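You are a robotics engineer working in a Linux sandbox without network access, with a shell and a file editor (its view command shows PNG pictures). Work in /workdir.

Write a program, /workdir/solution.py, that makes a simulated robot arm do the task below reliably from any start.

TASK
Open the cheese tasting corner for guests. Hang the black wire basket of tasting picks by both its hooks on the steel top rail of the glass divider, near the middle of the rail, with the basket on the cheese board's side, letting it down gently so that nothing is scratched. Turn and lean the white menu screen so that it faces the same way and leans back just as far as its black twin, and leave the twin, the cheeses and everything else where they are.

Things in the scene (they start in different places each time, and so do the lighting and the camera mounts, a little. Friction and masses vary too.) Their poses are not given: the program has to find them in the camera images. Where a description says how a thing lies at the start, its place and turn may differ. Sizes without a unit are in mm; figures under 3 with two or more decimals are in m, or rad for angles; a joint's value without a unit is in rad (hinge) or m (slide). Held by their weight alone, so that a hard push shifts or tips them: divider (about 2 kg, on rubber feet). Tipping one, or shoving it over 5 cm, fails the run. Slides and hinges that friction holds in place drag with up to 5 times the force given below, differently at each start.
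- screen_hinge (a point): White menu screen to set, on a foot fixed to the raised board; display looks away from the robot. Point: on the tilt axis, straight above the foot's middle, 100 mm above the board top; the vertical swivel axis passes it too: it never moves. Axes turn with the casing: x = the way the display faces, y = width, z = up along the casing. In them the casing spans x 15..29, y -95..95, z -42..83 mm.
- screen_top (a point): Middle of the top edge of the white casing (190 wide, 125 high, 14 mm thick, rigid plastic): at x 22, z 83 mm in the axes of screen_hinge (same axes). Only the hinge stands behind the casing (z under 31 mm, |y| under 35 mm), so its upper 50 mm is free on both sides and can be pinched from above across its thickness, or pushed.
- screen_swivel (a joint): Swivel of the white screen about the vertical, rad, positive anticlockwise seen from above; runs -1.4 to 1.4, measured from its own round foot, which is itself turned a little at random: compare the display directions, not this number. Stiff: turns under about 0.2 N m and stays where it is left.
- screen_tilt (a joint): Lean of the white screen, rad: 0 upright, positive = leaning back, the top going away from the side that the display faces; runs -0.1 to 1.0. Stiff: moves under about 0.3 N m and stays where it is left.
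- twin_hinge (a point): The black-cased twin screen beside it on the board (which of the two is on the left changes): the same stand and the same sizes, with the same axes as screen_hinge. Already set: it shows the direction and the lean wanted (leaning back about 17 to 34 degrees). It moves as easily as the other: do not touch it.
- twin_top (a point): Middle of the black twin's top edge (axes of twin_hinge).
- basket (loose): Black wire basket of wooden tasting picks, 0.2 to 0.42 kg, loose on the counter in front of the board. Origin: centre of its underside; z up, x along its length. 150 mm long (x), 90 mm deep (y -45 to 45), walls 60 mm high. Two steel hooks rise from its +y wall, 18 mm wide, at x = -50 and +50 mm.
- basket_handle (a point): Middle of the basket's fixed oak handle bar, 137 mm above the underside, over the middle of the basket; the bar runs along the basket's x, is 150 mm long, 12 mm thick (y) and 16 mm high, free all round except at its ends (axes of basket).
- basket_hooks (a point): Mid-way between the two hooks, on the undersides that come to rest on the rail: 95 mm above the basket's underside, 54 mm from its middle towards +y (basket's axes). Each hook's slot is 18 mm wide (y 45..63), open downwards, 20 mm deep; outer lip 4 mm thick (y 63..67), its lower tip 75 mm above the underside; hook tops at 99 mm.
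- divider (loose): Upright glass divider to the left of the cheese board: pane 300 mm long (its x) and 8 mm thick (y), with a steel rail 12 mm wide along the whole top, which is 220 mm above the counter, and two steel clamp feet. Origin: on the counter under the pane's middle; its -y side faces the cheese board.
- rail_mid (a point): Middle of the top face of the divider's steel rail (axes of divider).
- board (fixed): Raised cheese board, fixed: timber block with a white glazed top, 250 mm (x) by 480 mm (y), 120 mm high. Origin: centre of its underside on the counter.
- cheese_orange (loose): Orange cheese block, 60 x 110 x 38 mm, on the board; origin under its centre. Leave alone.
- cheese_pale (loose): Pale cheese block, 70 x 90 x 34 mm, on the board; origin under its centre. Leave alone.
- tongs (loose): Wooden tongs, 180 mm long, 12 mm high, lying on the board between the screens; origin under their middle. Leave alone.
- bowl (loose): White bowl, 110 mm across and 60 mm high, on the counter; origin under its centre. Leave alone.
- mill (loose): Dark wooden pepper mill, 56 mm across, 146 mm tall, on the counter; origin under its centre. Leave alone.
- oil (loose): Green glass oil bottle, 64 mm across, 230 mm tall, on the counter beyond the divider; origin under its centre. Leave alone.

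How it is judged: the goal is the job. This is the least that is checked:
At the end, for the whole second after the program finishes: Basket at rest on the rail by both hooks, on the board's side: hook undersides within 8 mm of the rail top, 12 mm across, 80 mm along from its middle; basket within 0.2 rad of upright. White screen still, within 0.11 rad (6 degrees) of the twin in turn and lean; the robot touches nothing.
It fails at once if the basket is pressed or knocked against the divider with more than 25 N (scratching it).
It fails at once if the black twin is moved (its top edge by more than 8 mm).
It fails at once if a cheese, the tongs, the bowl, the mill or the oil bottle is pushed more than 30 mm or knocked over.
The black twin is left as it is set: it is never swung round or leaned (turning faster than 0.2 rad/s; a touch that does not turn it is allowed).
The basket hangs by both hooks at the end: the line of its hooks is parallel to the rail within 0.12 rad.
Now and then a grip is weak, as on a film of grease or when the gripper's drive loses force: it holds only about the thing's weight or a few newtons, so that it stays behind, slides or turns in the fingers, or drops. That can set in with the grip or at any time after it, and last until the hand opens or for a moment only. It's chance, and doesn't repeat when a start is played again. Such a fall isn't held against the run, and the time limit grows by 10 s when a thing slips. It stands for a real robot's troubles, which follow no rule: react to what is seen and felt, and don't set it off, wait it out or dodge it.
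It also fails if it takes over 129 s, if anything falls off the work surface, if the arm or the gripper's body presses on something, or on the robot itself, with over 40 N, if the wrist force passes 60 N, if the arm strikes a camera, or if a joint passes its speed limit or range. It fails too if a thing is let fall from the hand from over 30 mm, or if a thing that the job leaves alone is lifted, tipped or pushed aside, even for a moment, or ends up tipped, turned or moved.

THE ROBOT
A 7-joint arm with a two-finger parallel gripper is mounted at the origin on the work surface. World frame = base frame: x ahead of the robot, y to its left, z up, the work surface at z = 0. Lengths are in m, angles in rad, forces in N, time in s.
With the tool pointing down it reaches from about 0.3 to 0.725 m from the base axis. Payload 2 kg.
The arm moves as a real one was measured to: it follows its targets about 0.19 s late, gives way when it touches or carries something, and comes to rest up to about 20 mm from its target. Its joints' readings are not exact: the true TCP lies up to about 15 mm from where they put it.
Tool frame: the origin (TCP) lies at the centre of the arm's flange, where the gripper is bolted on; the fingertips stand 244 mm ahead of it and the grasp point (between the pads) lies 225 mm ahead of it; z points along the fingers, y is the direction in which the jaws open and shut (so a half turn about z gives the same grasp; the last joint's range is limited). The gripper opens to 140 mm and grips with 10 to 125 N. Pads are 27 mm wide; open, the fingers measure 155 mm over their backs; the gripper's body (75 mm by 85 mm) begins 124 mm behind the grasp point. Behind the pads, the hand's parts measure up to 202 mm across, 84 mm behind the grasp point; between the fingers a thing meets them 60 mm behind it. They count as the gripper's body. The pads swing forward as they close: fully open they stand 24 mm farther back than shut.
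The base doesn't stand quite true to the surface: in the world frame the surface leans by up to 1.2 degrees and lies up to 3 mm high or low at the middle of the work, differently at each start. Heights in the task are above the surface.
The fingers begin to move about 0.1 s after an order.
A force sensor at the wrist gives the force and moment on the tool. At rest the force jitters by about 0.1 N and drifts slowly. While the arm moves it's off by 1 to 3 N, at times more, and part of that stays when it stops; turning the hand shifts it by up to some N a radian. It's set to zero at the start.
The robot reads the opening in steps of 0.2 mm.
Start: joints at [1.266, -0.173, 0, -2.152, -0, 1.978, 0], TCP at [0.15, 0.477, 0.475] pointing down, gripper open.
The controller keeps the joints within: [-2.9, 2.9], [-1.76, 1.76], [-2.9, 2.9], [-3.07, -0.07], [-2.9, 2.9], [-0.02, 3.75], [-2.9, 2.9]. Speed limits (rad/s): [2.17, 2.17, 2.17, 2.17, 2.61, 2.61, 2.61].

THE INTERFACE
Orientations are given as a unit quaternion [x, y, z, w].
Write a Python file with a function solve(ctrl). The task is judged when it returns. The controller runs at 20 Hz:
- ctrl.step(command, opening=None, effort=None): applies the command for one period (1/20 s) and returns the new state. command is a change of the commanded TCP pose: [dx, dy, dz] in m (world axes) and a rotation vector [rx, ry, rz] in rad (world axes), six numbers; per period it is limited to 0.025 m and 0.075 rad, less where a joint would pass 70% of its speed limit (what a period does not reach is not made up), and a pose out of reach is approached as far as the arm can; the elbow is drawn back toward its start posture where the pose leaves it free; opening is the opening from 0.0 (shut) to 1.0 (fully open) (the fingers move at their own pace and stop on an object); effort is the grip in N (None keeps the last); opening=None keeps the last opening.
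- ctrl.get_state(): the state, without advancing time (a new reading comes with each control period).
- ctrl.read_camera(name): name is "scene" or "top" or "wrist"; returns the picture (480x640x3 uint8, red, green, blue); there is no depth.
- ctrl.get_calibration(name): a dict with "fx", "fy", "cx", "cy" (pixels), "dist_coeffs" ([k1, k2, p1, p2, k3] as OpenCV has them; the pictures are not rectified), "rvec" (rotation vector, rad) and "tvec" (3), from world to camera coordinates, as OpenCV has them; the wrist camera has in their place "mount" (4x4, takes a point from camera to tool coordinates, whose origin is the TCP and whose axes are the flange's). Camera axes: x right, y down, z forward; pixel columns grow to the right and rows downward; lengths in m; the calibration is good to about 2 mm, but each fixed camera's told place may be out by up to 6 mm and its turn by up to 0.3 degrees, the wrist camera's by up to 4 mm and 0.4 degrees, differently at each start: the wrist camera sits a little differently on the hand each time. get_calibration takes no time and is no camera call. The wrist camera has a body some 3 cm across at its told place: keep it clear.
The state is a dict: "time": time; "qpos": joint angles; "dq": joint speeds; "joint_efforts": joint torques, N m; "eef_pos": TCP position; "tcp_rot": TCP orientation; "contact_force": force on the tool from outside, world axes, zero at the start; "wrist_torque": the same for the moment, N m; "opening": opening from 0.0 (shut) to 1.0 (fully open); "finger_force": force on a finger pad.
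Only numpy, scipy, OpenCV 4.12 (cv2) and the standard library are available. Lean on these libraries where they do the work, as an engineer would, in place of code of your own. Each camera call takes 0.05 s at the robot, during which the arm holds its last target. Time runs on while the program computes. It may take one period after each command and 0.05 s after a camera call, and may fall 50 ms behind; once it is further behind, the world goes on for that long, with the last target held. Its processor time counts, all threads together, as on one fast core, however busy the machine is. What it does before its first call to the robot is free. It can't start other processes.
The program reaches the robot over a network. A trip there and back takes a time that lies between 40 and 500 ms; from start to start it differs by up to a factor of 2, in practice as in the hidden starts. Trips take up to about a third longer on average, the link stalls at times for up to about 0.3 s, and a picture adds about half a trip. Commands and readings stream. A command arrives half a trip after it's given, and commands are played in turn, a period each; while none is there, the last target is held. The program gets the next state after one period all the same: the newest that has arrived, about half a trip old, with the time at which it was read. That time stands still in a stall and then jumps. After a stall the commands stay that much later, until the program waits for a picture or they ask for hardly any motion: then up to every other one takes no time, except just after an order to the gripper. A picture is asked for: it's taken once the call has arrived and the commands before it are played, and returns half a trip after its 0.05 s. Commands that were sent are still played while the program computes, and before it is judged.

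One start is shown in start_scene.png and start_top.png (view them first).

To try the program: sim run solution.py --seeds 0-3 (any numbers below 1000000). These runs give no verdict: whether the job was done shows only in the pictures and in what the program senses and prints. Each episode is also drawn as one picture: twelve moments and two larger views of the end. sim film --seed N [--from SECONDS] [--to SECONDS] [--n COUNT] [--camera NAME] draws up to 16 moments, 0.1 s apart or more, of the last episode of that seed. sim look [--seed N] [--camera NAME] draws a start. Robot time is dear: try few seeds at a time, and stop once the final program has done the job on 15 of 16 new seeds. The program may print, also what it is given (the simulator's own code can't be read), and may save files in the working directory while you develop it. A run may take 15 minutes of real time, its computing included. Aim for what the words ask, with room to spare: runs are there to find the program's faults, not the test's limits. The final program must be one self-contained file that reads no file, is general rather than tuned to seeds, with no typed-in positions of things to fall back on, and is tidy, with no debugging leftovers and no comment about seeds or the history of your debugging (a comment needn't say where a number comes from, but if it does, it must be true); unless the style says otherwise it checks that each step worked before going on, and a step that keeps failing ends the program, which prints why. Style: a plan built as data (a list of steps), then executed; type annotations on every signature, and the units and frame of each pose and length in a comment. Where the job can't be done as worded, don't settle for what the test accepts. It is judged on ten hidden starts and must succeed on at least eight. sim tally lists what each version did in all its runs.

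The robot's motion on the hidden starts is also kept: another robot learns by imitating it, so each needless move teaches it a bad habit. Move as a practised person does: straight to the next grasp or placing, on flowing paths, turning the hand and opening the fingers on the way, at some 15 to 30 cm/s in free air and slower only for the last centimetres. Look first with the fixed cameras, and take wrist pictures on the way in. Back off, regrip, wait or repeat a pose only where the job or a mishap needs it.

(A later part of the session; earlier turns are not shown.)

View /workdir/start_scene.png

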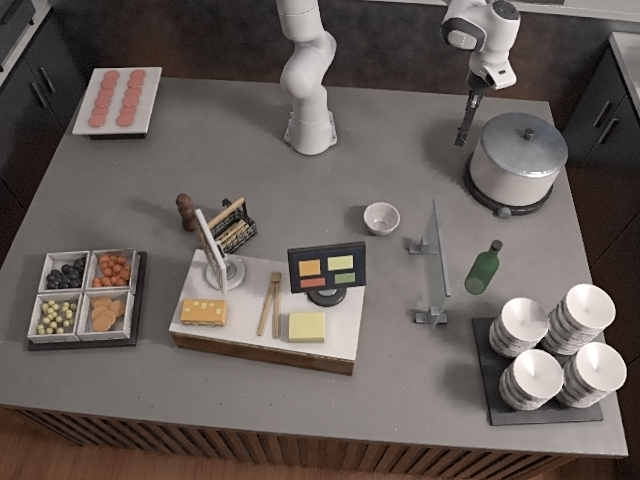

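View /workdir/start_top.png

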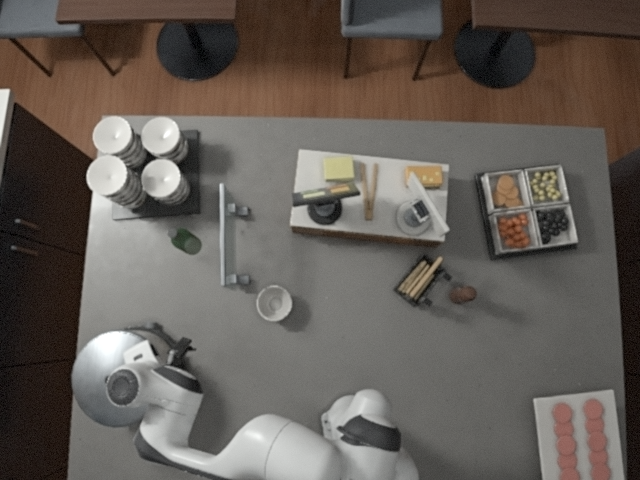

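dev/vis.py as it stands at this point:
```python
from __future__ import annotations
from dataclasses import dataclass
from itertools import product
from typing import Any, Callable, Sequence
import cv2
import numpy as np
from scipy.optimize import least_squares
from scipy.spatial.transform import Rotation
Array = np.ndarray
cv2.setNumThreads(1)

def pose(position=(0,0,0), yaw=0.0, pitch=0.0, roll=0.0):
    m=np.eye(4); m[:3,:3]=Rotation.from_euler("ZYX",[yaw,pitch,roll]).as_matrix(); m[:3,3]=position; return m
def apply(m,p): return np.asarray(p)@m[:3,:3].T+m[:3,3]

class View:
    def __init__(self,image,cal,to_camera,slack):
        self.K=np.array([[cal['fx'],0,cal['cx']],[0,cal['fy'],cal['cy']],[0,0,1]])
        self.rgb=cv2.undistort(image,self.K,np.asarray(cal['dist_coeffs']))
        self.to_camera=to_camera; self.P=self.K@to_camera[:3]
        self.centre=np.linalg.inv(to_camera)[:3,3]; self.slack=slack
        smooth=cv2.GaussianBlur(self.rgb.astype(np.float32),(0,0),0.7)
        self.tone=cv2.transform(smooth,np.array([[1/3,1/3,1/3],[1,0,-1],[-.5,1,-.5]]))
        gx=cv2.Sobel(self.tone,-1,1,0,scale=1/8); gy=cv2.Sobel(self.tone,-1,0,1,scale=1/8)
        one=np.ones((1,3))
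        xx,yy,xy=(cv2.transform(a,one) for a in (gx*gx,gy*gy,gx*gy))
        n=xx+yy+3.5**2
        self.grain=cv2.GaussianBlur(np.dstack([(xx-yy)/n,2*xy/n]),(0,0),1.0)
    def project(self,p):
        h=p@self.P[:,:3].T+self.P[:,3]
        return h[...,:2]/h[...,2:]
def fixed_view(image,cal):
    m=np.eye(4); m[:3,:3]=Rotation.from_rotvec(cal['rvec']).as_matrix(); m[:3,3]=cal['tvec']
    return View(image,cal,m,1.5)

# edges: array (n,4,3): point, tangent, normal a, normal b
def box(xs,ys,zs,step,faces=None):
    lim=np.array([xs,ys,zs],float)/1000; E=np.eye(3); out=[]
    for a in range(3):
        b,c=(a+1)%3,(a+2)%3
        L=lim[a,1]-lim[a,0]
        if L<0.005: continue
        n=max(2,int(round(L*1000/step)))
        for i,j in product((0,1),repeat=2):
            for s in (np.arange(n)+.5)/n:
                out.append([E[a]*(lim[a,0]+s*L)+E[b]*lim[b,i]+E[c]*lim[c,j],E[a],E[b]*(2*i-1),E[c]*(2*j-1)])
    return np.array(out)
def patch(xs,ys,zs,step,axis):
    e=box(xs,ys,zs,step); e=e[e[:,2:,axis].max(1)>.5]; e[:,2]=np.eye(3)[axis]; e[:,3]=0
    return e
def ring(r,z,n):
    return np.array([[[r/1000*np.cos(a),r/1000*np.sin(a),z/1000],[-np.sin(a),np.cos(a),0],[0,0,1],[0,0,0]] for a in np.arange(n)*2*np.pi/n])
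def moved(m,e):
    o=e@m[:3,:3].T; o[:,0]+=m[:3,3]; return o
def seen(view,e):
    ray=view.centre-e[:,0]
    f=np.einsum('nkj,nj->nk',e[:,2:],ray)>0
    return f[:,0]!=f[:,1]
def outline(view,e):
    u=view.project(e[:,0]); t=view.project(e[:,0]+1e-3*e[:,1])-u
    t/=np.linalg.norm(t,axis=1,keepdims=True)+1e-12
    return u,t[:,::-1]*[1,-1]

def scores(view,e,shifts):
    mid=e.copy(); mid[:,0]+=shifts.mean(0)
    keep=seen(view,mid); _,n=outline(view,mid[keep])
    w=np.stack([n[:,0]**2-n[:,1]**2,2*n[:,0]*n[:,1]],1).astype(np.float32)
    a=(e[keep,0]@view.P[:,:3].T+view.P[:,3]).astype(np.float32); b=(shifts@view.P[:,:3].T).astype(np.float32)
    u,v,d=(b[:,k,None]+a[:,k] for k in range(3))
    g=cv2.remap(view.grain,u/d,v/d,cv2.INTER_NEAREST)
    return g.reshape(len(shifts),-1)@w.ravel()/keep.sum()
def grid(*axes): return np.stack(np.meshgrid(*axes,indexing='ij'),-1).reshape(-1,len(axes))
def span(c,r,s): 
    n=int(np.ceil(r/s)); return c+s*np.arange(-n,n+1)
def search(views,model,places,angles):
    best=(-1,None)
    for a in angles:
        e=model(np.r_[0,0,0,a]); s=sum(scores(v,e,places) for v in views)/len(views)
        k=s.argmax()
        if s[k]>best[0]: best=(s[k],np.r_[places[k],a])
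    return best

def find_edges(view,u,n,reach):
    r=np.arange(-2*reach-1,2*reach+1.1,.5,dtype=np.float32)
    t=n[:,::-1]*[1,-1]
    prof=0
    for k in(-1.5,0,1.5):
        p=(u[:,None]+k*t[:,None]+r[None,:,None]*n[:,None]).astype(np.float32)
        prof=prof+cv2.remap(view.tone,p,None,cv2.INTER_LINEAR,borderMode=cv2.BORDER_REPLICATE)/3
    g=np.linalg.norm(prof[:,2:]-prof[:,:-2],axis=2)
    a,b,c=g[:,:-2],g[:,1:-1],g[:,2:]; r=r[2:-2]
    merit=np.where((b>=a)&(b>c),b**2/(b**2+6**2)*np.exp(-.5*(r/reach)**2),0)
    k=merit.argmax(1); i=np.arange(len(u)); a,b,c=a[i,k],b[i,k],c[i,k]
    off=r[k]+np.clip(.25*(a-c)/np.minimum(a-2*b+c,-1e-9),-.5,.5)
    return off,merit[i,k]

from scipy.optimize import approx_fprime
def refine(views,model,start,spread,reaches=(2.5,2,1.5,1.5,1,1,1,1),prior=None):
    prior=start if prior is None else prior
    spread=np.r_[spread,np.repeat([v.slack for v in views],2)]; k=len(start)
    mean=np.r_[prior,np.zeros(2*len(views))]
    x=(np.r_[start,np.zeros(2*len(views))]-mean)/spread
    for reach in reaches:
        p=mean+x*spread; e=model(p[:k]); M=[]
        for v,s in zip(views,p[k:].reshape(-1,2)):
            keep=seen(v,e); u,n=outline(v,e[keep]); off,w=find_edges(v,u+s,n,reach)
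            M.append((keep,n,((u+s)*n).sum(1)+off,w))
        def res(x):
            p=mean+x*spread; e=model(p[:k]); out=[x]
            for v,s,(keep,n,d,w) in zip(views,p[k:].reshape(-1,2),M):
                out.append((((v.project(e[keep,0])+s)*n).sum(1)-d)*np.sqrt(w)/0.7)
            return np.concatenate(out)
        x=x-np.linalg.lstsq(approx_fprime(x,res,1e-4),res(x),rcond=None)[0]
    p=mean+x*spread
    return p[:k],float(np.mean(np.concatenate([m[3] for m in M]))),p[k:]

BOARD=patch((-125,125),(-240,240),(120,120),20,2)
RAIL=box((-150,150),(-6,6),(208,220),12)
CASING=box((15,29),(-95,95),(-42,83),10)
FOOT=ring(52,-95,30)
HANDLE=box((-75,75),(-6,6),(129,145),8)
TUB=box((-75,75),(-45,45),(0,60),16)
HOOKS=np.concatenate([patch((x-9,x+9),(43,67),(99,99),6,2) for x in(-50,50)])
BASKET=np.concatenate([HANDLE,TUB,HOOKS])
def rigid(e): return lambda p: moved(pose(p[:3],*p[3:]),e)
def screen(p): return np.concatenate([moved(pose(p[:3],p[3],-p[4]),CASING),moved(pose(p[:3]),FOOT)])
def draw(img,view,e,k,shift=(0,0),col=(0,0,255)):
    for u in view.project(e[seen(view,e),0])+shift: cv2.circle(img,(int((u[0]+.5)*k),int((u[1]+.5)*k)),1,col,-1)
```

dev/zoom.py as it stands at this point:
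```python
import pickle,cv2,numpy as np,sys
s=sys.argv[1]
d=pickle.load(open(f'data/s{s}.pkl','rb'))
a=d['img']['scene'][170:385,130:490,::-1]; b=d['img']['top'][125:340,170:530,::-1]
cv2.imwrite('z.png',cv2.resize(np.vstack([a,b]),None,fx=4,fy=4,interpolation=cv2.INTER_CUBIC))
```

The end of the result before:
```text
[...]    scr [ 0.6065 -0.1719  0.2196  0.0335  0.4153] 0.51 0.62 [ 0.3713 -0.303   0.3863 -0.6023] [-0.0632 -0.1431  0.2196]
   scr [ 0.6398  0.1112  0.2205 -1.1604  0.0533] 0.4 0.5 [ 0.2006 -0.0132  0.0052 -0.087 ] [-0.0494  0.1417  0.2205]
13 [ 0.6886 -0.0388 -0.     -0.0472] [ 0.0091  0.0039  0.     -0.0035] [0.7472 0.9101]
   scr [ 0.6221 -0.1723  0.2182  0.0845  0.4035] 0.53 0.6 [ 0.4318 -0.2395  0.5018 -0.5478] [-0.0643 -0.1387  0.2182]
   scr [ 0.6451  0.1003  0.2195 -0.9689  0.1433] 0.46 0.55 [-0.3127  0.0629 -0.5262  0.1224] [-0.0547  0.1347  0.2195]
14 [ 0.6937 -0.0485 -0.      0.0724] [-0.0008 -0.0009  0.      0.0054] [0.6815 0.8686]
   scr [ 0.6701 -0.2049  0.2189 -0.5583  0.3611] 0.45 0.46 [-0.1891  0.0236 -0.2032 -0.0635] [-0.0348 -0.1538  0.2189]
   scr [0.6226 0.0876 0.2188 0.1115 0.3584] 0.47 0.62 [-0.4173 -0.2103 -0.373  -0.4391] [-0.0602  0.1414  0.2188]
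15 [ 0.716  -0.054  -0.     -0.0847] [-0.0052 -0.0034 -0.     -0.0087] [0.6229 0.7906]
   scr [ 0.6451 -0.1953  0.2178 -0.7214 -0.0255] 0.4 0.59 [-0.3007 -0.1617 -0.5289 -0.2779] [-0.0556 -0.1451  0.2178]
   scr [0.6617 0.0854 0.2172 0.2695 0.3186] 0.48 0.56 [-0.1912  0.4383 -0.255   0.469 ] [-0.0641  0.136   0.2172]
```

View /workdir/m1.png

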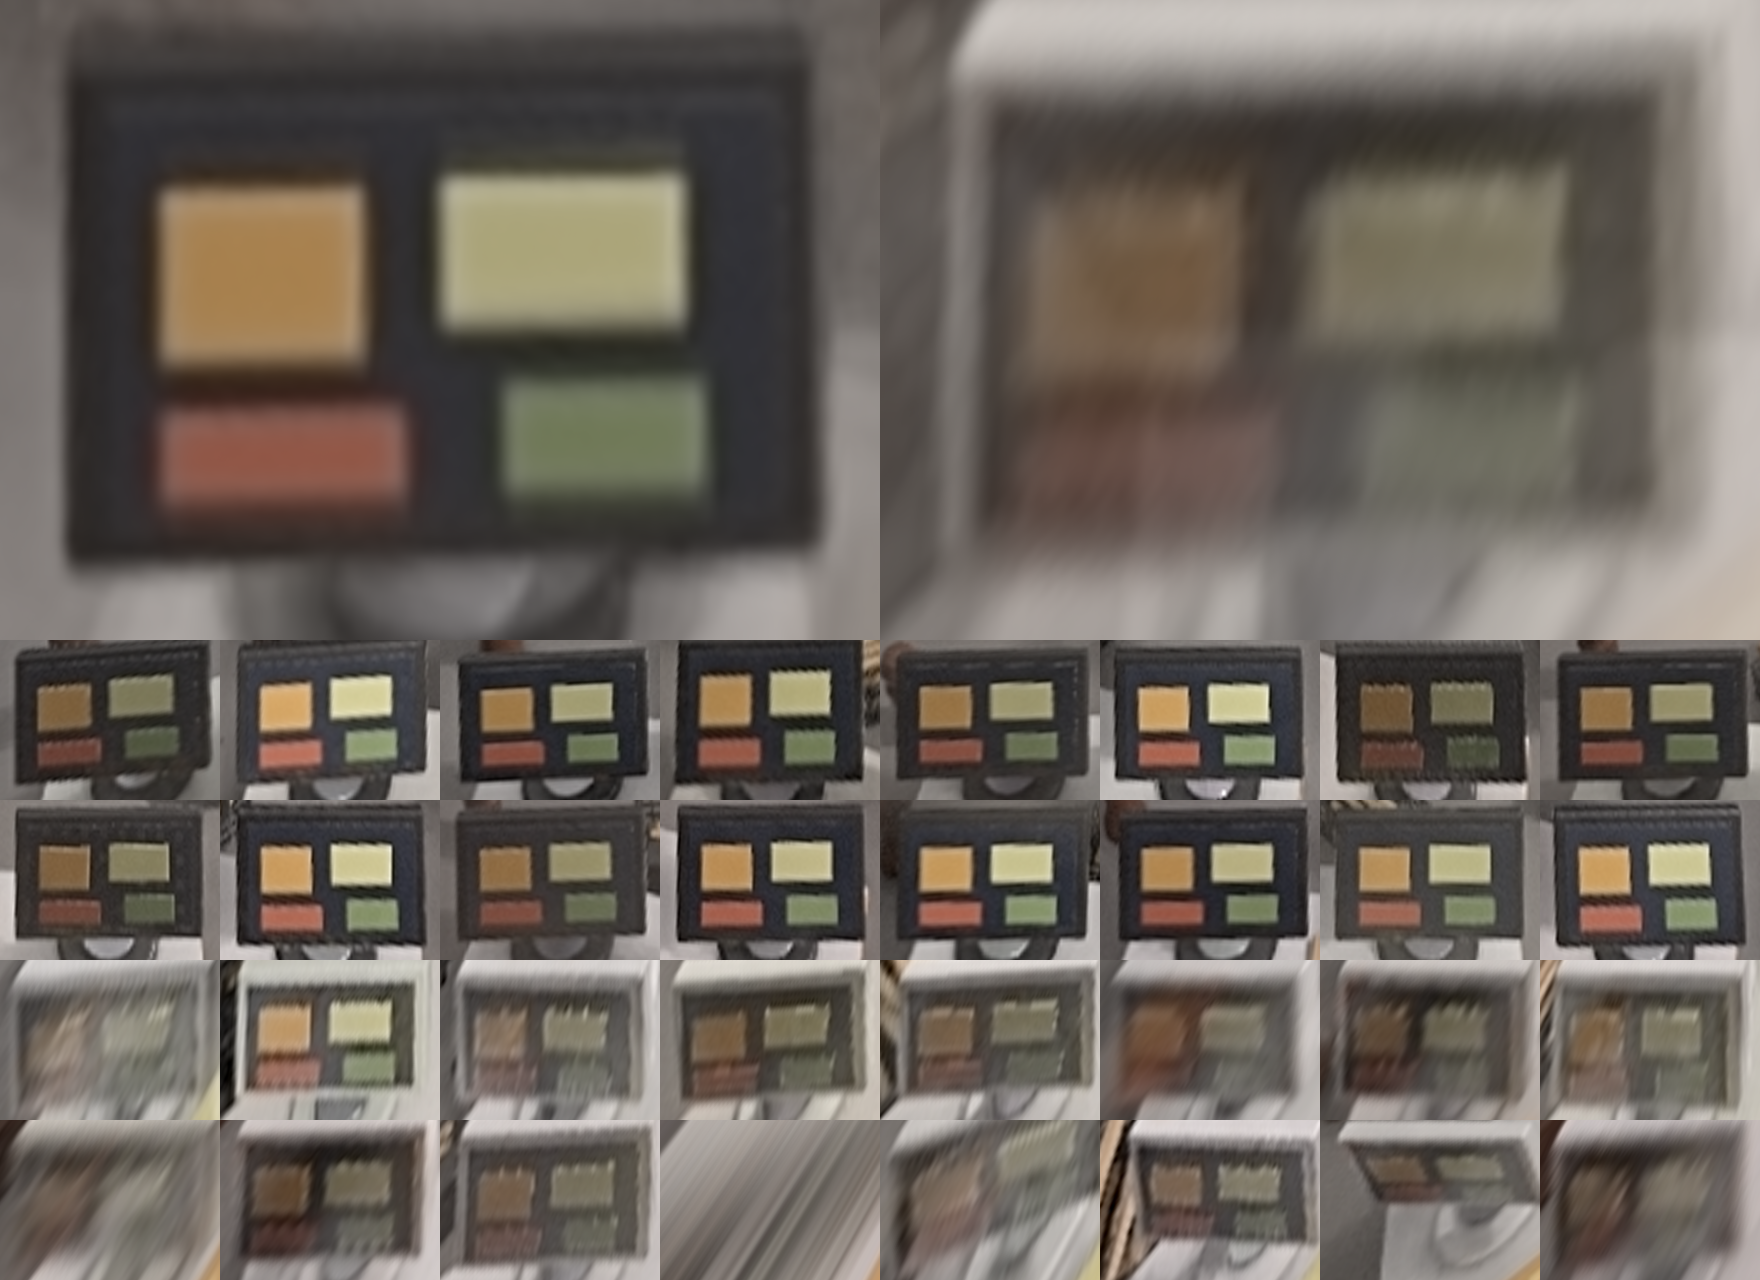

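```bash
cd /workdir; python3 - <<'E'
s=open('dev/vis.py').read()
s=s.replace("b**2/(b**2+6**2)*np.exp","b/(b+40)*np.exp")
s=s.replace("return off,merit[i,k]","return off,np.where(merit[i,k]>0,b**2/(b**2+6**2)*np.exp(-.25*(off/reach)**2),0)")
s=s.replace("FOOT=ring","TILES=[(-70,-18,9,53),(0,62,17,56),(-70,-8,-27,-1),(16,66,-24,6),(-88,88,-35,76)]\nCASING=np.concatenate([CASING]+[patch((29.5,29.5),t[:2],t[2:],12,0) for t in TILES])\nFOOT=ring")
s=s.replace("(2.5,2,1.5,1.5,1,1,1,1)","(3,2.5,2,1.5,1.5,1,1,1)")
open('dev/vis.py','w').write(s)
E
python3 dev/t3.py
```

View /workdir/m1.png

```text
0 [ 0.6866 -0.093   0.     -0.092 ] [ 0.0122 -0.0027 -0.     -0.011 ] [0.7801 0.9194]
   scr [ 0.626  -0.2305  0.2187 -0.2294  0.5131] 0.54 0.65 [-0.1616 -0.2614 -0.3827 -0.5061] [-0.0532 -0.1421  0.2187]
   scr [ 0.6491  0.0508  0.2193 -1.1083  0.0794] 0.5 0.68 [-0.0343 -0.2495 -0.6629 -0.5617] [-0.0576  0.1402  0.2193]
1 [ 0.7116 -0.0257 -0.      0.0938] [-0.0143  0.0112  0.     -0.0039] [0.7148 0.8799]
   scr [ 0.6521 -0.167   0.2187  0.1973  0.2369] 0.6 0.71 [-0.0099  0.5601 -0.0337  0.2846] [-0.0656 -0.1415  0.2187]
   scr [ 0.6372  0.1092  0.2196 -0.6051 -0.0034] 0.51 0.71 [ 0.0419 -0.6726 -0.1463 -1.0157] [-0.0551  0.1349  0.2196]
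2 [ 0.7121 -0.0437 -0.     -0.0761] [ 0.0065 -0.008   0.     -0.0126] [0.7311 0.9163]
   scr [ 0.6478 -0.1839  0.2172  0.0158  0.5362] 0.57 0.66 [ 0.3999 -0.0742  0.2569 -0.5356] [-0.0561 -0.1413  0.2172]
   scr [ 0.6648  0.0958  0.2185 -0.8911  0.0444] 0.45 0.62 [-0.3878 -0.3196 -0.7037 -0.5805] [-0.0621  0.1389  0.2185]
3 [ 0.6937 -0.0405 -0.      0.0202] [-0.0005 -0.0044  0.     -0.0051] [0.771  0.8882]
   scr [ 0.631  -0.1863  0.2178  0.3431  0.382 ] 0.52 0.64 [-0.0109 -0.0998  0.1086 -0.2006] [-0.065  -0.1425  0.2178]
   scr [ 0.6359  0.0912  0.2181 -0.8363  0.1093] 0.5 0.62 [-0.1693 -0.1678 -0.4532 -0.7579] [-0.0552  0.1349  0.2181]
4 [ 0.6828 -0.0603  0.     -0.0805] [ 0.0048  0.0054 -0.     -0.0057] [0.8029 0.8863]
   scr [ 0.6183 -0.1955  0.2207 -0.0358  0.5401] 0.54 0.65 [-0.044  -0.2987 -0.0419 -0.3765] [-0.0552 -0.143   0.2207]
   scr [ 0.6448  0.0853  0.2199 -0.8194  0.1275] 0.51 0.68 [-0.0932 -0.4801 -0.2512 -0.9349] [-0.0521  0.139   0.2199]
5 [ 0.6894 -0.1451 -0.     -0.0337] [-0.0066  0.0051  0.     -0.0156] [0.7914 0.8427]
   scr [ 0.6177 -0.2811  0.218  -0.7027  0.0987] 0.48 0.68 [ 0.2089 -0.2541 -0.0139 -0.3669] [-0.0626 -0.1413  0.218 ]
   scr [ 0.6272 -0.0003  0.2182  0.1733  0.3836] 0.58 0.72 [ 0.4679 -0.2774  0.1589 -0.4651] [-0.0647  0.1396  0.2182]
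6 [ 0.7003 -0.0474 -0.     -0.0192] [-0.0071 -0.0022  0.     -0.0044] [0.7977 0.8957]
   scr [ 0.6441 -0.1876  0.2185 -0.6246  0.0855] 0.55 0.68 [-0.2238 -0.7594 -0.5083 -0.673 ] [-0.0497 -0.1402  0.2185]
   scr [0.6432 0.086  0.2195 0.3061 0.2485] 0.58 0.69 [0.2037 0.4335 0.0574 0.1759] [-0.0564  0.1333  0.2195]
7 [ 0.6957 -0.0932 -0.     -0.0497] [ 0.0094 -0.0044  0.     -0.0086] [0.7956 0.8989]
   scr [ 0.6308 -0.2326  0.217   0.0383  0.5562] 0.54 0.64 [ 0.1907 -0.2798  0.1644 -0.7195] [-0.0621 -0.1408  0.217 ]
   scr [ 0.6513  0.0429  0.2205 -0.8271  0.0619] 0.47 0.63 [-0.4724 -0.4932 -0.768  -0.8442] [-0.0565  0.1354  0.2205]
8 [ 0.7217 -0.0369 -0.      0.055 ] [-0.0093 -0.0028  0.      0.0023] [0.7717 0.9112]
   scr [ 0.6757 -0.1811  0.2179 -0.9297  0.1013] 0.46 0.63 [0.3118 0.2967 0.1792 0.273 ] [-0.0493 -0.1403  0.2179]
   scr [0.6448 0.0974 0.2201 0.0126 0.2541] 0.55 0.62 [ 0.2172 -0.0377  0.1122 -0.1883] [-0.0645  0.1395  0.2201]
9 [ 0.7209 -0.0127 -0.      0.0558] [ 0.0055 -0.0046  0.     -0.0012] [0.7792 0.9103]
   scr [ 0.6783 -0.152   0.2176 -0.5025  0.0989] 0.49 0.63 [ 0.2059 -0.3866  0.2509 -0.6997] [-0.0529 -0.1343  0.2176]
   scr [0.6474 0.1166 0.2187 0.2223 0.2774] 0.57 0.75 [0.5765 0.5911 0.2842 0.5977] [-0.0689  0.1355  0.2187]
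10 [ 0.681  -0.0723 -0.     -0.069 ] [-0.0063 -0.0053 -0.     -0.0044] [0.7779 0.8662]
   scr [ 0.6121 -0.2155  0.2202  0.2033  0.3261] 0.51 0.61 [ 0.2231 -0.2016  0.2318 -0.2629] [-0.0555 -0.1448  0.2202]
   scr [ 0.6294  0.0698  0.2196 -0.6962  0.0847] 0.44 0.59 [-0.0661 -0.6258 -0.4397 -1.066 ] [-0.0586  0.141   0.2196]
11 [ 0.6832 -0.0294 -0.     -0.0907] [-0.0041  0.0033  0.     -0.0003] [0.8225 0.9284]
   scr [ 0.6049 -0.1552  0.2185 -1.0841  0.0197] 0.53 0.72 [-0.1291 -0.6613  0.0423 -0.6156] [-0.0644 -0.1339  0.2185]
   scr [0.6429 0.1174 0.2184 0.1578 0.4631] 0.57 0.71 [ 0.0935  0.1448  0.1433 -0.2235] [-0.0512  0.1411  0.2184]
12 [ 0.6811 -0.0362 -0.     -0.0713] [-0.0035  0.0053  0.      0.005 ] [0.8033 0.9255]
   scr [ 0.6073 -0.1716  0.2192  0.0261  0.4198] 0.55 0.68 [ 0.0815 -0.2765  0.2039 -0.3141] [-0.0625 -0.1427  0.2192]
   scr [ 0.6379  0.1162  0.2189 -1.0635  0.0783] 0.45 0.63 [-0.0033 -0.1951  0.2485 -0.3916] [-0.0517  0.1465  0.2189]
13 [ 0.6885 -0.0387 -0.     -0.0473] [ 0.0091  0.0038  0.     -0.0033] [0.8196 0.9284]
   scr [ 0.6234 -0.1722  0.2187  0.0896  0.4151] 0.55 0.69 [ 0.4341 -0.1687  0.4456 -0.3612] [-0.063  -0.1386  0.2187]
   scr [ 0.649   0.1074  0.2208 -0.9832  0.0939] 0.55 0.67 [ 0.0037 -0.5589 -0.2915 -0.6477] [-0.0511  0.142   0.2208]
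14 [ 0.6937 -0.0483 -0.      0.0722] [-0.0008 -0.001   0.      0.0056] [0.7386 0.8903]
   scr [ 0.6483 -0.1904  0.219  -0.5597  0.0594] 0.49 0.67 [-0.019  -0.1298  0.1683 -0.3006] [-0.0554 -0.1378  0.219 ]
   scr [0.6196 0.0874 0.2191 0.0336 0.2646] 0.51 0.63 [ 0.1111  0.0061 -0.0127 -0.2231] [-0.0633  0.1414  0.2191]
15 [ 0.7158 -0.0565 -0.     -0.0844] [-0.0051 -0.0008  0.     -0.0089] [0.6807 0.8387]
   scr [ 0.6452 -0.1955  0.2173 -0.7088 -0.0097] 0.44 0.65 [ 0.2828 -0.1823  0.1395 -0.369 ] [-0.0556 -0.1441  0.2173]
   scr [0.6613 0.0859 0.2177 0.2724 0.3053] 0.55 0.69 [-0.098   0.5995 -0.1628  0.6141] [-0.0645  0.1376  0.2177]
```

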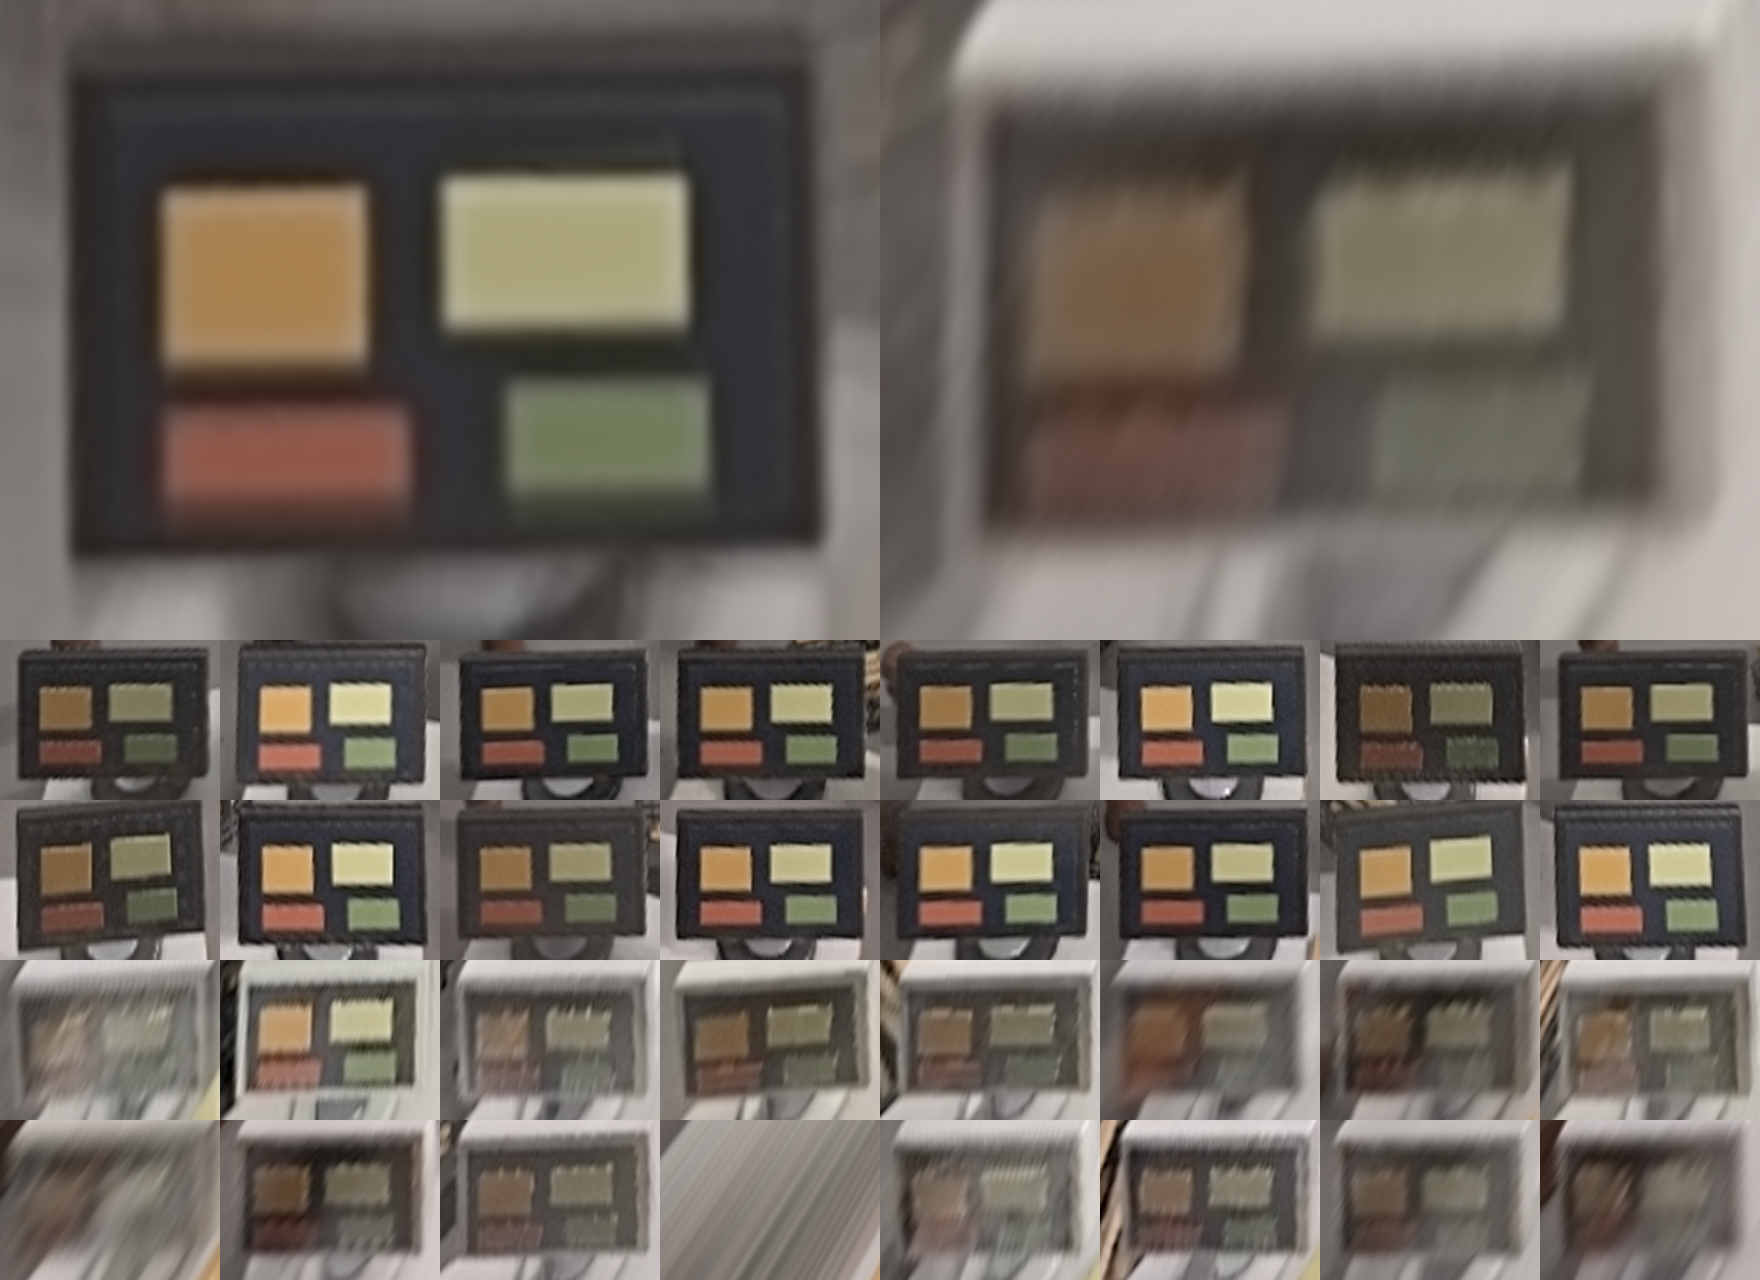

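```bash
cd /workdir; python3 - <<'E'
s=open('dev/vis.py').read()
s=s.replace("def box(xs,ys,zs,step,faces=None):","def box(xs,ys,zs,step,shade=0):")
s=s.replace("E[b]*(2*i-1),E[c]*(2*j-1)])","E[b]*(2*i-1),E[c]*(2*j-1),-shade*(E[b]*(2*i-1)+E[c]*(2*j-1))])")
s=s.replace("def patch(xs,ys,zs,step,axis):\n    e=box(xs,ys,zs,step); e=e[e[:,2:,axis].max(1)>.5]; e[:,2]=np.eye(3)[axis]; e[:,3]=0",
"def patch(xs,ys,zs,step,axis,shade=0):\n    e=box(xs,ys,zs,step,shade); e=e[e[:,2:4,axis].max(1)>.5]; e[:,2]=np.eye(3)[axis]; e[:,3]=0; e[:,4,axis]=0")
s=s.replace("def ring(r,z,n):","def ring(r,z,n,shade=0):").replace("[0,0,1],[0,0,0]]","[np.cos(a)*.7,np.sin(a)*.7,.7],[0,0,0],[-shade*np.cos(a),-shade*np.sin(a),0]]")
a=s.index("def seen"); b=s.index("def scores")
s=s[:a]+'''def seen(view,e):
    ray=view.centre-e[:,0]; ray/=np.linalg.norm(ray,axis=1,keepdims=True)
    f=np.einsum('nkj,nj->nk',e[:,2:4],ray)
    return np.where(e[:,3].any(1),f[:,0]*f[:,1]<0,f[:,0]>.35)
def outline(view,e):
    u=view.project(e[:,0]); t=view.project(e[:,0]+1e-3*e[:,1])-u
    t/=np.linalg.norm(t,axis=1,keepdims=True)+1e-12
    n=t[:,::-1]*[1,-1]
    return u,n,np.sign(((view.project(e[:,0]+1e-3*e[:,4])-u)*n).sum(1))*e[:,4].any(1)

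'''+s[b:]
s=s.replace("_,n=outline","_,n,_=outline").replace("u,n=outline(v,e[keep]); off,w=find_edges(v,u+s,n,reach)","u,n,pol=outline(v,e[keep]); off,w=find_edges(v,u+s,n,pol,reach)")
s=s.replace("def find_edges(view,u,n,reach)","def find_edges(view,u,n,pol,reach)")
s=s.replace("    g=np.linalg.norm(prof[:,2:]-prof[:,:-2],axis=2)","    d=prof[:,2:]-prof[:,:-2]; g=np.linalg.norm(d,axis=2)*(d[...,0]*pol[:,None]>=0)")
a=s.index("BOARD="); b=s.index("def draw")
s=s[:a]+'''BOARD=patch((-125,125),(-240,240),(120,120),20,2,1)
RAIL=box((-150,150),(-6,6),(208,220),12)
G=dict(tiles=np.array([(-70,-18,9,53),(0,62,17,56),(-70,-8,-27,-1),(16,66,-24,6)],float),r=52.,z=-95.)
def make(shade):
    c=[box((15,29),(-95,95),(-42,83),8,min(shade,0))]+[patch((29.5,29.5),t[:2],t[2:],8,0,1) for t in G['tiles']]
    if shade>0: c.append(patch((29.5,29.5),(-88,88),(-35,76),8,0,-1))
    c=np.concatenate(c); f=ring(G['r'],G['z'],40,min(shade,0))
    return lambda p: np.concatenate([moved(pose(p[:3],p[3],-p[4]),c),moved(pose(p[:3]),f)])
screen=make(0)
HANDLE=box((-75,75),(-6,6),(129,145),8,1)
TUB=box((-75,75),(-45,45),(0,60),16,-1)
HOOKS=np.concatenate([patch((x-9,x+9),(43,67),(99,99),6,2,-1) for x in(-50,50)])
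BASKET=np.concatenate([HANDLE,TUB,HOOKS])
def rigid(e): return lambda p: moved(pose(p[:3],*p[3:]),e)
'''+s[b:]
open('dev/vis.py','w').write(s)
E
cat > dev/t4.py <<'E'
import sys,pickle,time; sys.path.insert(0,'dev')
from vis import *
np.set_printoptions(precision=4,suppress=True,linewidth=200)
S=[]
for s in range(16):
    d=pickle.load(open(f'data/s{s}.pkl','rb'))
    V=[fixed_view(d['img'][n],d['cal'][n]) for n in('scene','top')]
    m=rigid(BOARD)
    sc,b0=search(V,m,grid(span(.65,.25,.008),span(0,.35,.008),[0]),span(0,.3,.04)[:,None])
    out=[];Q=[]
    for v in V:
        v.slack=1e-3
        sc,bb=search([v],m,grid(span(b0[0],.024,.003),span(b0[1],.024,.003),[0]),span(b0[3],.04,.01)[:,None])
        bb,q,sh=refine([v],m,bb,[.02,.02,1e-5,.1]); out.append(bb);Q.append(q)
    b=np.mean(out,0);B=pose(b[:3],b[3])
    for v,o in zip(V,out):
        C=pose(o[:3],o[3])@np.linalg.inv(B); v.to_camera=v.to_camera@C; v.P=v.K@v.to_camera[:3]; v.centre=np.linalg.inv(v.to_camera)[:3,3]; v.slack=.3
    K=[]
    for side in(-1,1):
        sc,k=search(V,screen,apply(B,grid(span(-.056,.02,.004),span(side*.14,.02,.004),[.22])),grid(span(0,1.4,.07),span(.3,.4,.07)))
        K.append(k)
    K.sort(key=lambda k:k[3])
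    S.append([V,B,K[1],K[0]]); print(s,out[1]-out[0])
for it in range(6):
    m=make(-1); R=[];RR=[]
    for x in S:
        v=x[0][0]
        k,q,sh=refine([v],m,x[2],[.02,.02,.001,.2,.2],prior=np.r_[x[2][:2],.22,x[2][3:]]); x[2]=k; x.append((q,sh))
        r=np.zeros((4,4)); M=pose(k[:3],k[3],-k[4])
        for i,t in enumerate(G['tiles']):
            e=patch((29.5,29.5),t[:2],t[2:],5,0,1); E=moved(M,e); u,n,pol=outline(v,E); off,w=find_edges(v,u+sh,n,pol,1.5)
            for j,(ax,sg) in enumerate([(1,1),(1,-1),(2,1),(2,-1)]):
                sel=e[:,4,ax]*sg>.5; gain=((v.project(E[:,0]+1e-3*M[:3,ax])-u)*n).sum(1)
                r[i,j]=np.median((off/gain)[sel])
        R.append(r)
    G['tiles']+=np.median(R,0)*1.0; print(G['tiles'].round(1).tolist(),np.std(R,0).mean())
T=[];I=[]
for s,x in enumerate(S):
    V,B,k=x[:3]
    k2,q2,sh2=refine(V,make(-1),k,[.02,.02,.001,.2,.2])
    w,q3,sh3=refine(V,make(1),x[3],[.02,.02,.001,.2,.2])
    print(s,k[3:],apply(np.linalg.inv(B),k[:3]),round(x[-1][0],2),'both',k2[3:]-k[3:],'white',w[3:],apply(np.linalg.inv(B),w[:3]),round(q3,2))
    H=V[0].P@pose(k[:3],k[3],-k[4])@np.array([[0,0,.0295],[.00025,0,-.11],[0,-.00025,.1],[0,0,1]])
    T.append(cv2.warpPerspective(V[0].rgb[...,::-1],H,(880,640),flags=cv2.INTER_CUBIC|cv2.WARP_INVERSE_MAP))
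    if s in(1,8,14,6):
      for v in V:
        im=cv2.resize(v.rgb[...,::-1],None,fx=4,fy=4,interpolation=cv2.INTER_CUBIC); draw(im,v,make(-1)(k),4); draw(im,v,make(1)(w),4)
        c=(v.project(apply(B,[-.05,0,.22]))*4).astype(int); I.append(im[c[1]-160:c[1]+200,c[0]-440:c[0]+440])
m=np.hstack([np.mean(T,0).astype(np.uint8),np.vstack([np.hstack([cv2.resize(t,(220,160)) for t in T[i:i+4]]) for i in(0,4,8,12)])])
cv2.imwrite('m1.png',np.vstack([m]+[np.hstack(I[i:i+2]) for i in(0,2,4,6)]))
E
python3 dev/t4.py
```

View /workdir/m1.png

```text
0 [ 0.0122 -0.0026 -0.     -0.0112]
1 [-0.0142  0.0112 -0.     -0.0037]
2 [ 0.0065 -0.008   0.     -0.0132]
3 [-0.0005 -0.0044  0.     -0.0046]
4 [ 0.0051  0.0055 -0.     -0.0033]
5 [-0.0066  0.0046 -0.     -0.0151]
6 [-0.0071 -0.0025  0.     -0.0039]
7 [ 0.0096 -0.0044  0.     -0.0066]
8 [-0.0091 -0.0026  0.      0.0009]
9 [ 0.0056 -0.0041  0.     -0.0032]
10 [-0.0063 -0.0054 -0.     -0.0041]
11 [-0.0042  0.0034  0.     -0.0002]
12 [-0.0034  0.0053  0.      0.005 ]
13 [ 0.0091  0.0038  0.     -0.0029]
14 [-0.0008 -0.0008  0.      0.0055]
15 [-0.0049  0.0006  0.     -0.0092]
[[-69.5, -18.7, 9.3, 53.2], [0.2, 61.4, 17.9, 56.0], [-69.6, -8.7, -25.3, -2.5], [15.7, 66.3, -24.1, 4.1]] 0.4807569713385306
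[[-69.5, -18.7, 9.4, 53.3], [0.2, 61.2, 18.0, 55.9], [-69.6, -8.7, -25.2, -2.4], [15.8, 66.3, -24.1, 4.0]] 0.486041981211276
[[-69.5, -18.7, 9.5, 53.3], [0.2, 61.2, 18.0, 55.9], [-69.7, -8.8, -25.1, -2.3], [15.7, 66.3, -24.1, 4.1]] 0.485336462452442
[[-69.5, -18.7, 9.6, 53.3], [0.2, 61.1, 18.0, 55.9], [-69.7, -8.8, -25.1, -2.3], [15.7, 66.2, -24.2, 4.1]] 0.4824919515900633
[[-69.5, -18.7, 9.6, 53.3], [0.2, 61.1, 18.0, 55.9], [-69.8, -8.8, -25.1, -2.3], [15.7, 66.2, -24.2, 4.1]] 0.48555602160055356
[[-69.6, -18.7, 9.6, 53.3], [0.2, 61.1, 18.0, 55.9], [-69.8, -8.8, -25.0, -2.3], [15.7, 66.2, -24.2, 4.1]] 0.48535982648650033
0 [-0.2313  0.4814] [-0.0563 -0.1424  0.2187] 0.76 both [-0.0035  0.0224] white [-1.1135  0.0692] [-0.057   0.1411  0.22  ] 0.69
1 [0.1956 0.2839] [-0.0629 -0.1408  0.2192] 0.8 both [-0.0177 -0.0272] white [-0.608  -0.0057] [-0.0548  0.1354  0.2203] 0.72
2 [0.0236 0.4793] [-0.0596 -0.1401  0.2181] 0.77 both [-0.0074  0.0578] white [-0.8849  0.0336] [-0.0604  0.1411  0.2191] 0.6
3 [0.3434 0.3404] [-0.0671 -0.1424  0.2188] 0.76 both [-0.0094  0.0332] white [-0.8319  0.0985] [-0.0548  0.1352  0.2198] 0.61
4 [-0.0314  0.5023] [-0.0587 -0.144   0.2197] 0.79 both [-0.0078  0.024 ] white [-0.8226  0.1188] [-0.0519  0.1398  0.2206] 0.66
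5 [0.1883 0.3562] [-0.0667  0.1399  0.2196] 0.85 both [-0.0102  0.0205] white [-0.733   0.0827] [-0.0614 -0.141   0.2195] 0.63
6 [0.3054 0.2667] [-0.0558  0.1335  0.2193] 0.77 both [-0.0017 -0.0134] white [-0.6128  0.0697] [-0.0495 -0.1383  0.2193] 0.71
7 [0.0427 0.5032] [-0.0649 -0.1401  0.2183] 0.77 both [-0.0066  0.0456] white [-0.8611  0.0193] [-0.0558  0.1385  0.2199] 0.6
8 [0.0939 0.31  ] [-0.0653  0.1387  0.219 ] 0.8 both [ 0.0048 -0.0287] white [-0.9293  0.0932] [-0.0503 -0.1401  0.219 ] 0.7
9 [0.2224 0.3235] [-0.0661  0.1382  0.2191] 0.86 both [-0.002 -0.03 ] white [-0.5035  0.0947] [-0.053  -0.134   0.2196] 0.62
10 [0.213  0.2838] [-0.0592 -0.1464  0.219 ] 0.77 both [-0.0147  0.0257] white [-0.6987  0.0784] [-0.0585  0.1418  0.22  ] 0.57
11 [0.1606 0.428 ] [-0.053   0.1406  0.2191] 0.84 both [-0.003   0.0216] white [-1.0887  0.0148] [-0.0635 -0.1336  0.2195] 0.71
12 [0.0398 0.3863] [-0.0645 -0.1436  0.2198] 0.76 both [-0.0042  0.0289] white [-1.1616  0.0535] [-0.0492  0.1419  0.2201] 0.59
13 [0.0913 0.3717] [-0.0659 -0.1374  0.2192] 0.84 both [-0.0067  0.0345] white [-0.9806  0.0917] [-0.0536  0.1411  0.2199] 0.6
14 [0.1151 0.3312] [-0.0609  0.1405  0.2198] 0.78 both [-0.0055  0.0241] white [-0.6523  0.0102] [-0.0528 -0.1391  0.2204] 0.62
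15 [0.282  0.3652] [-0.06    0.1398  0.2189] 0.84 both [-0.0097 -0.0313] white [-0.7965 -0.037 ] [-0.0524 -0.1447  0.2191] 0.57
/workdir/dev/t4.py:34: RuntimeWarning: divide by zero encountered in divide
  r[i,j]=np.median((off/gain)[sel])
```

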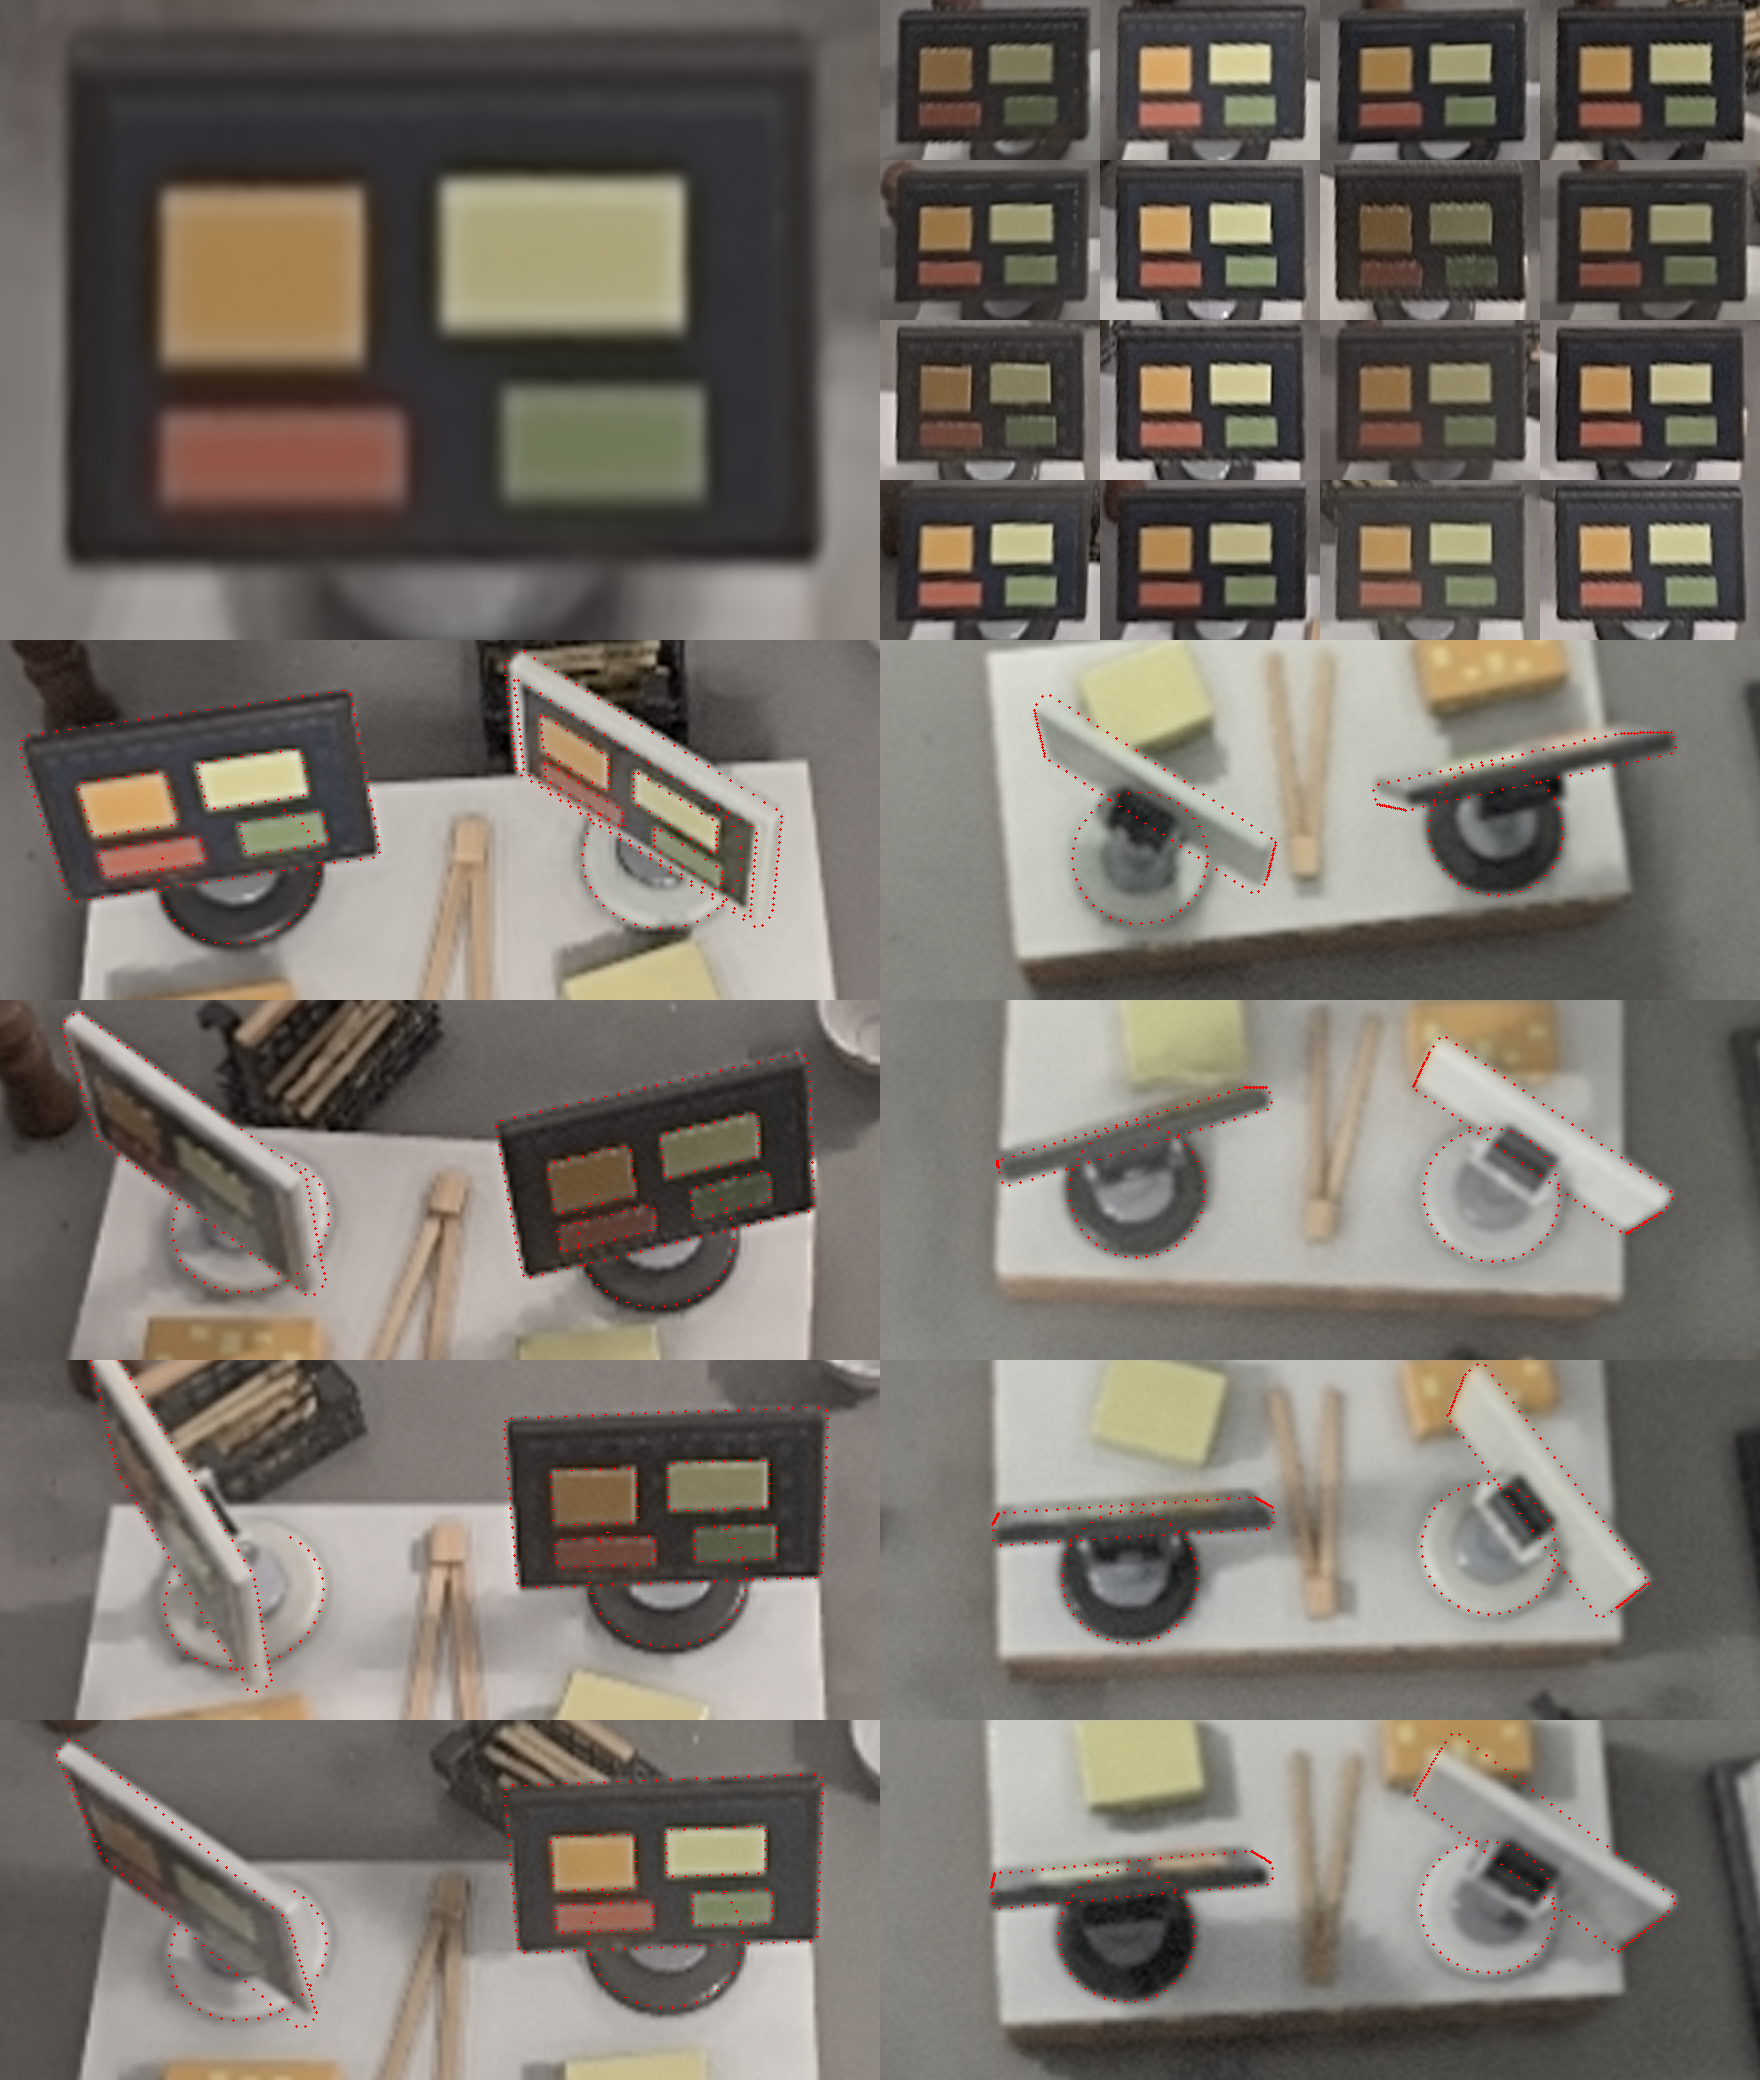

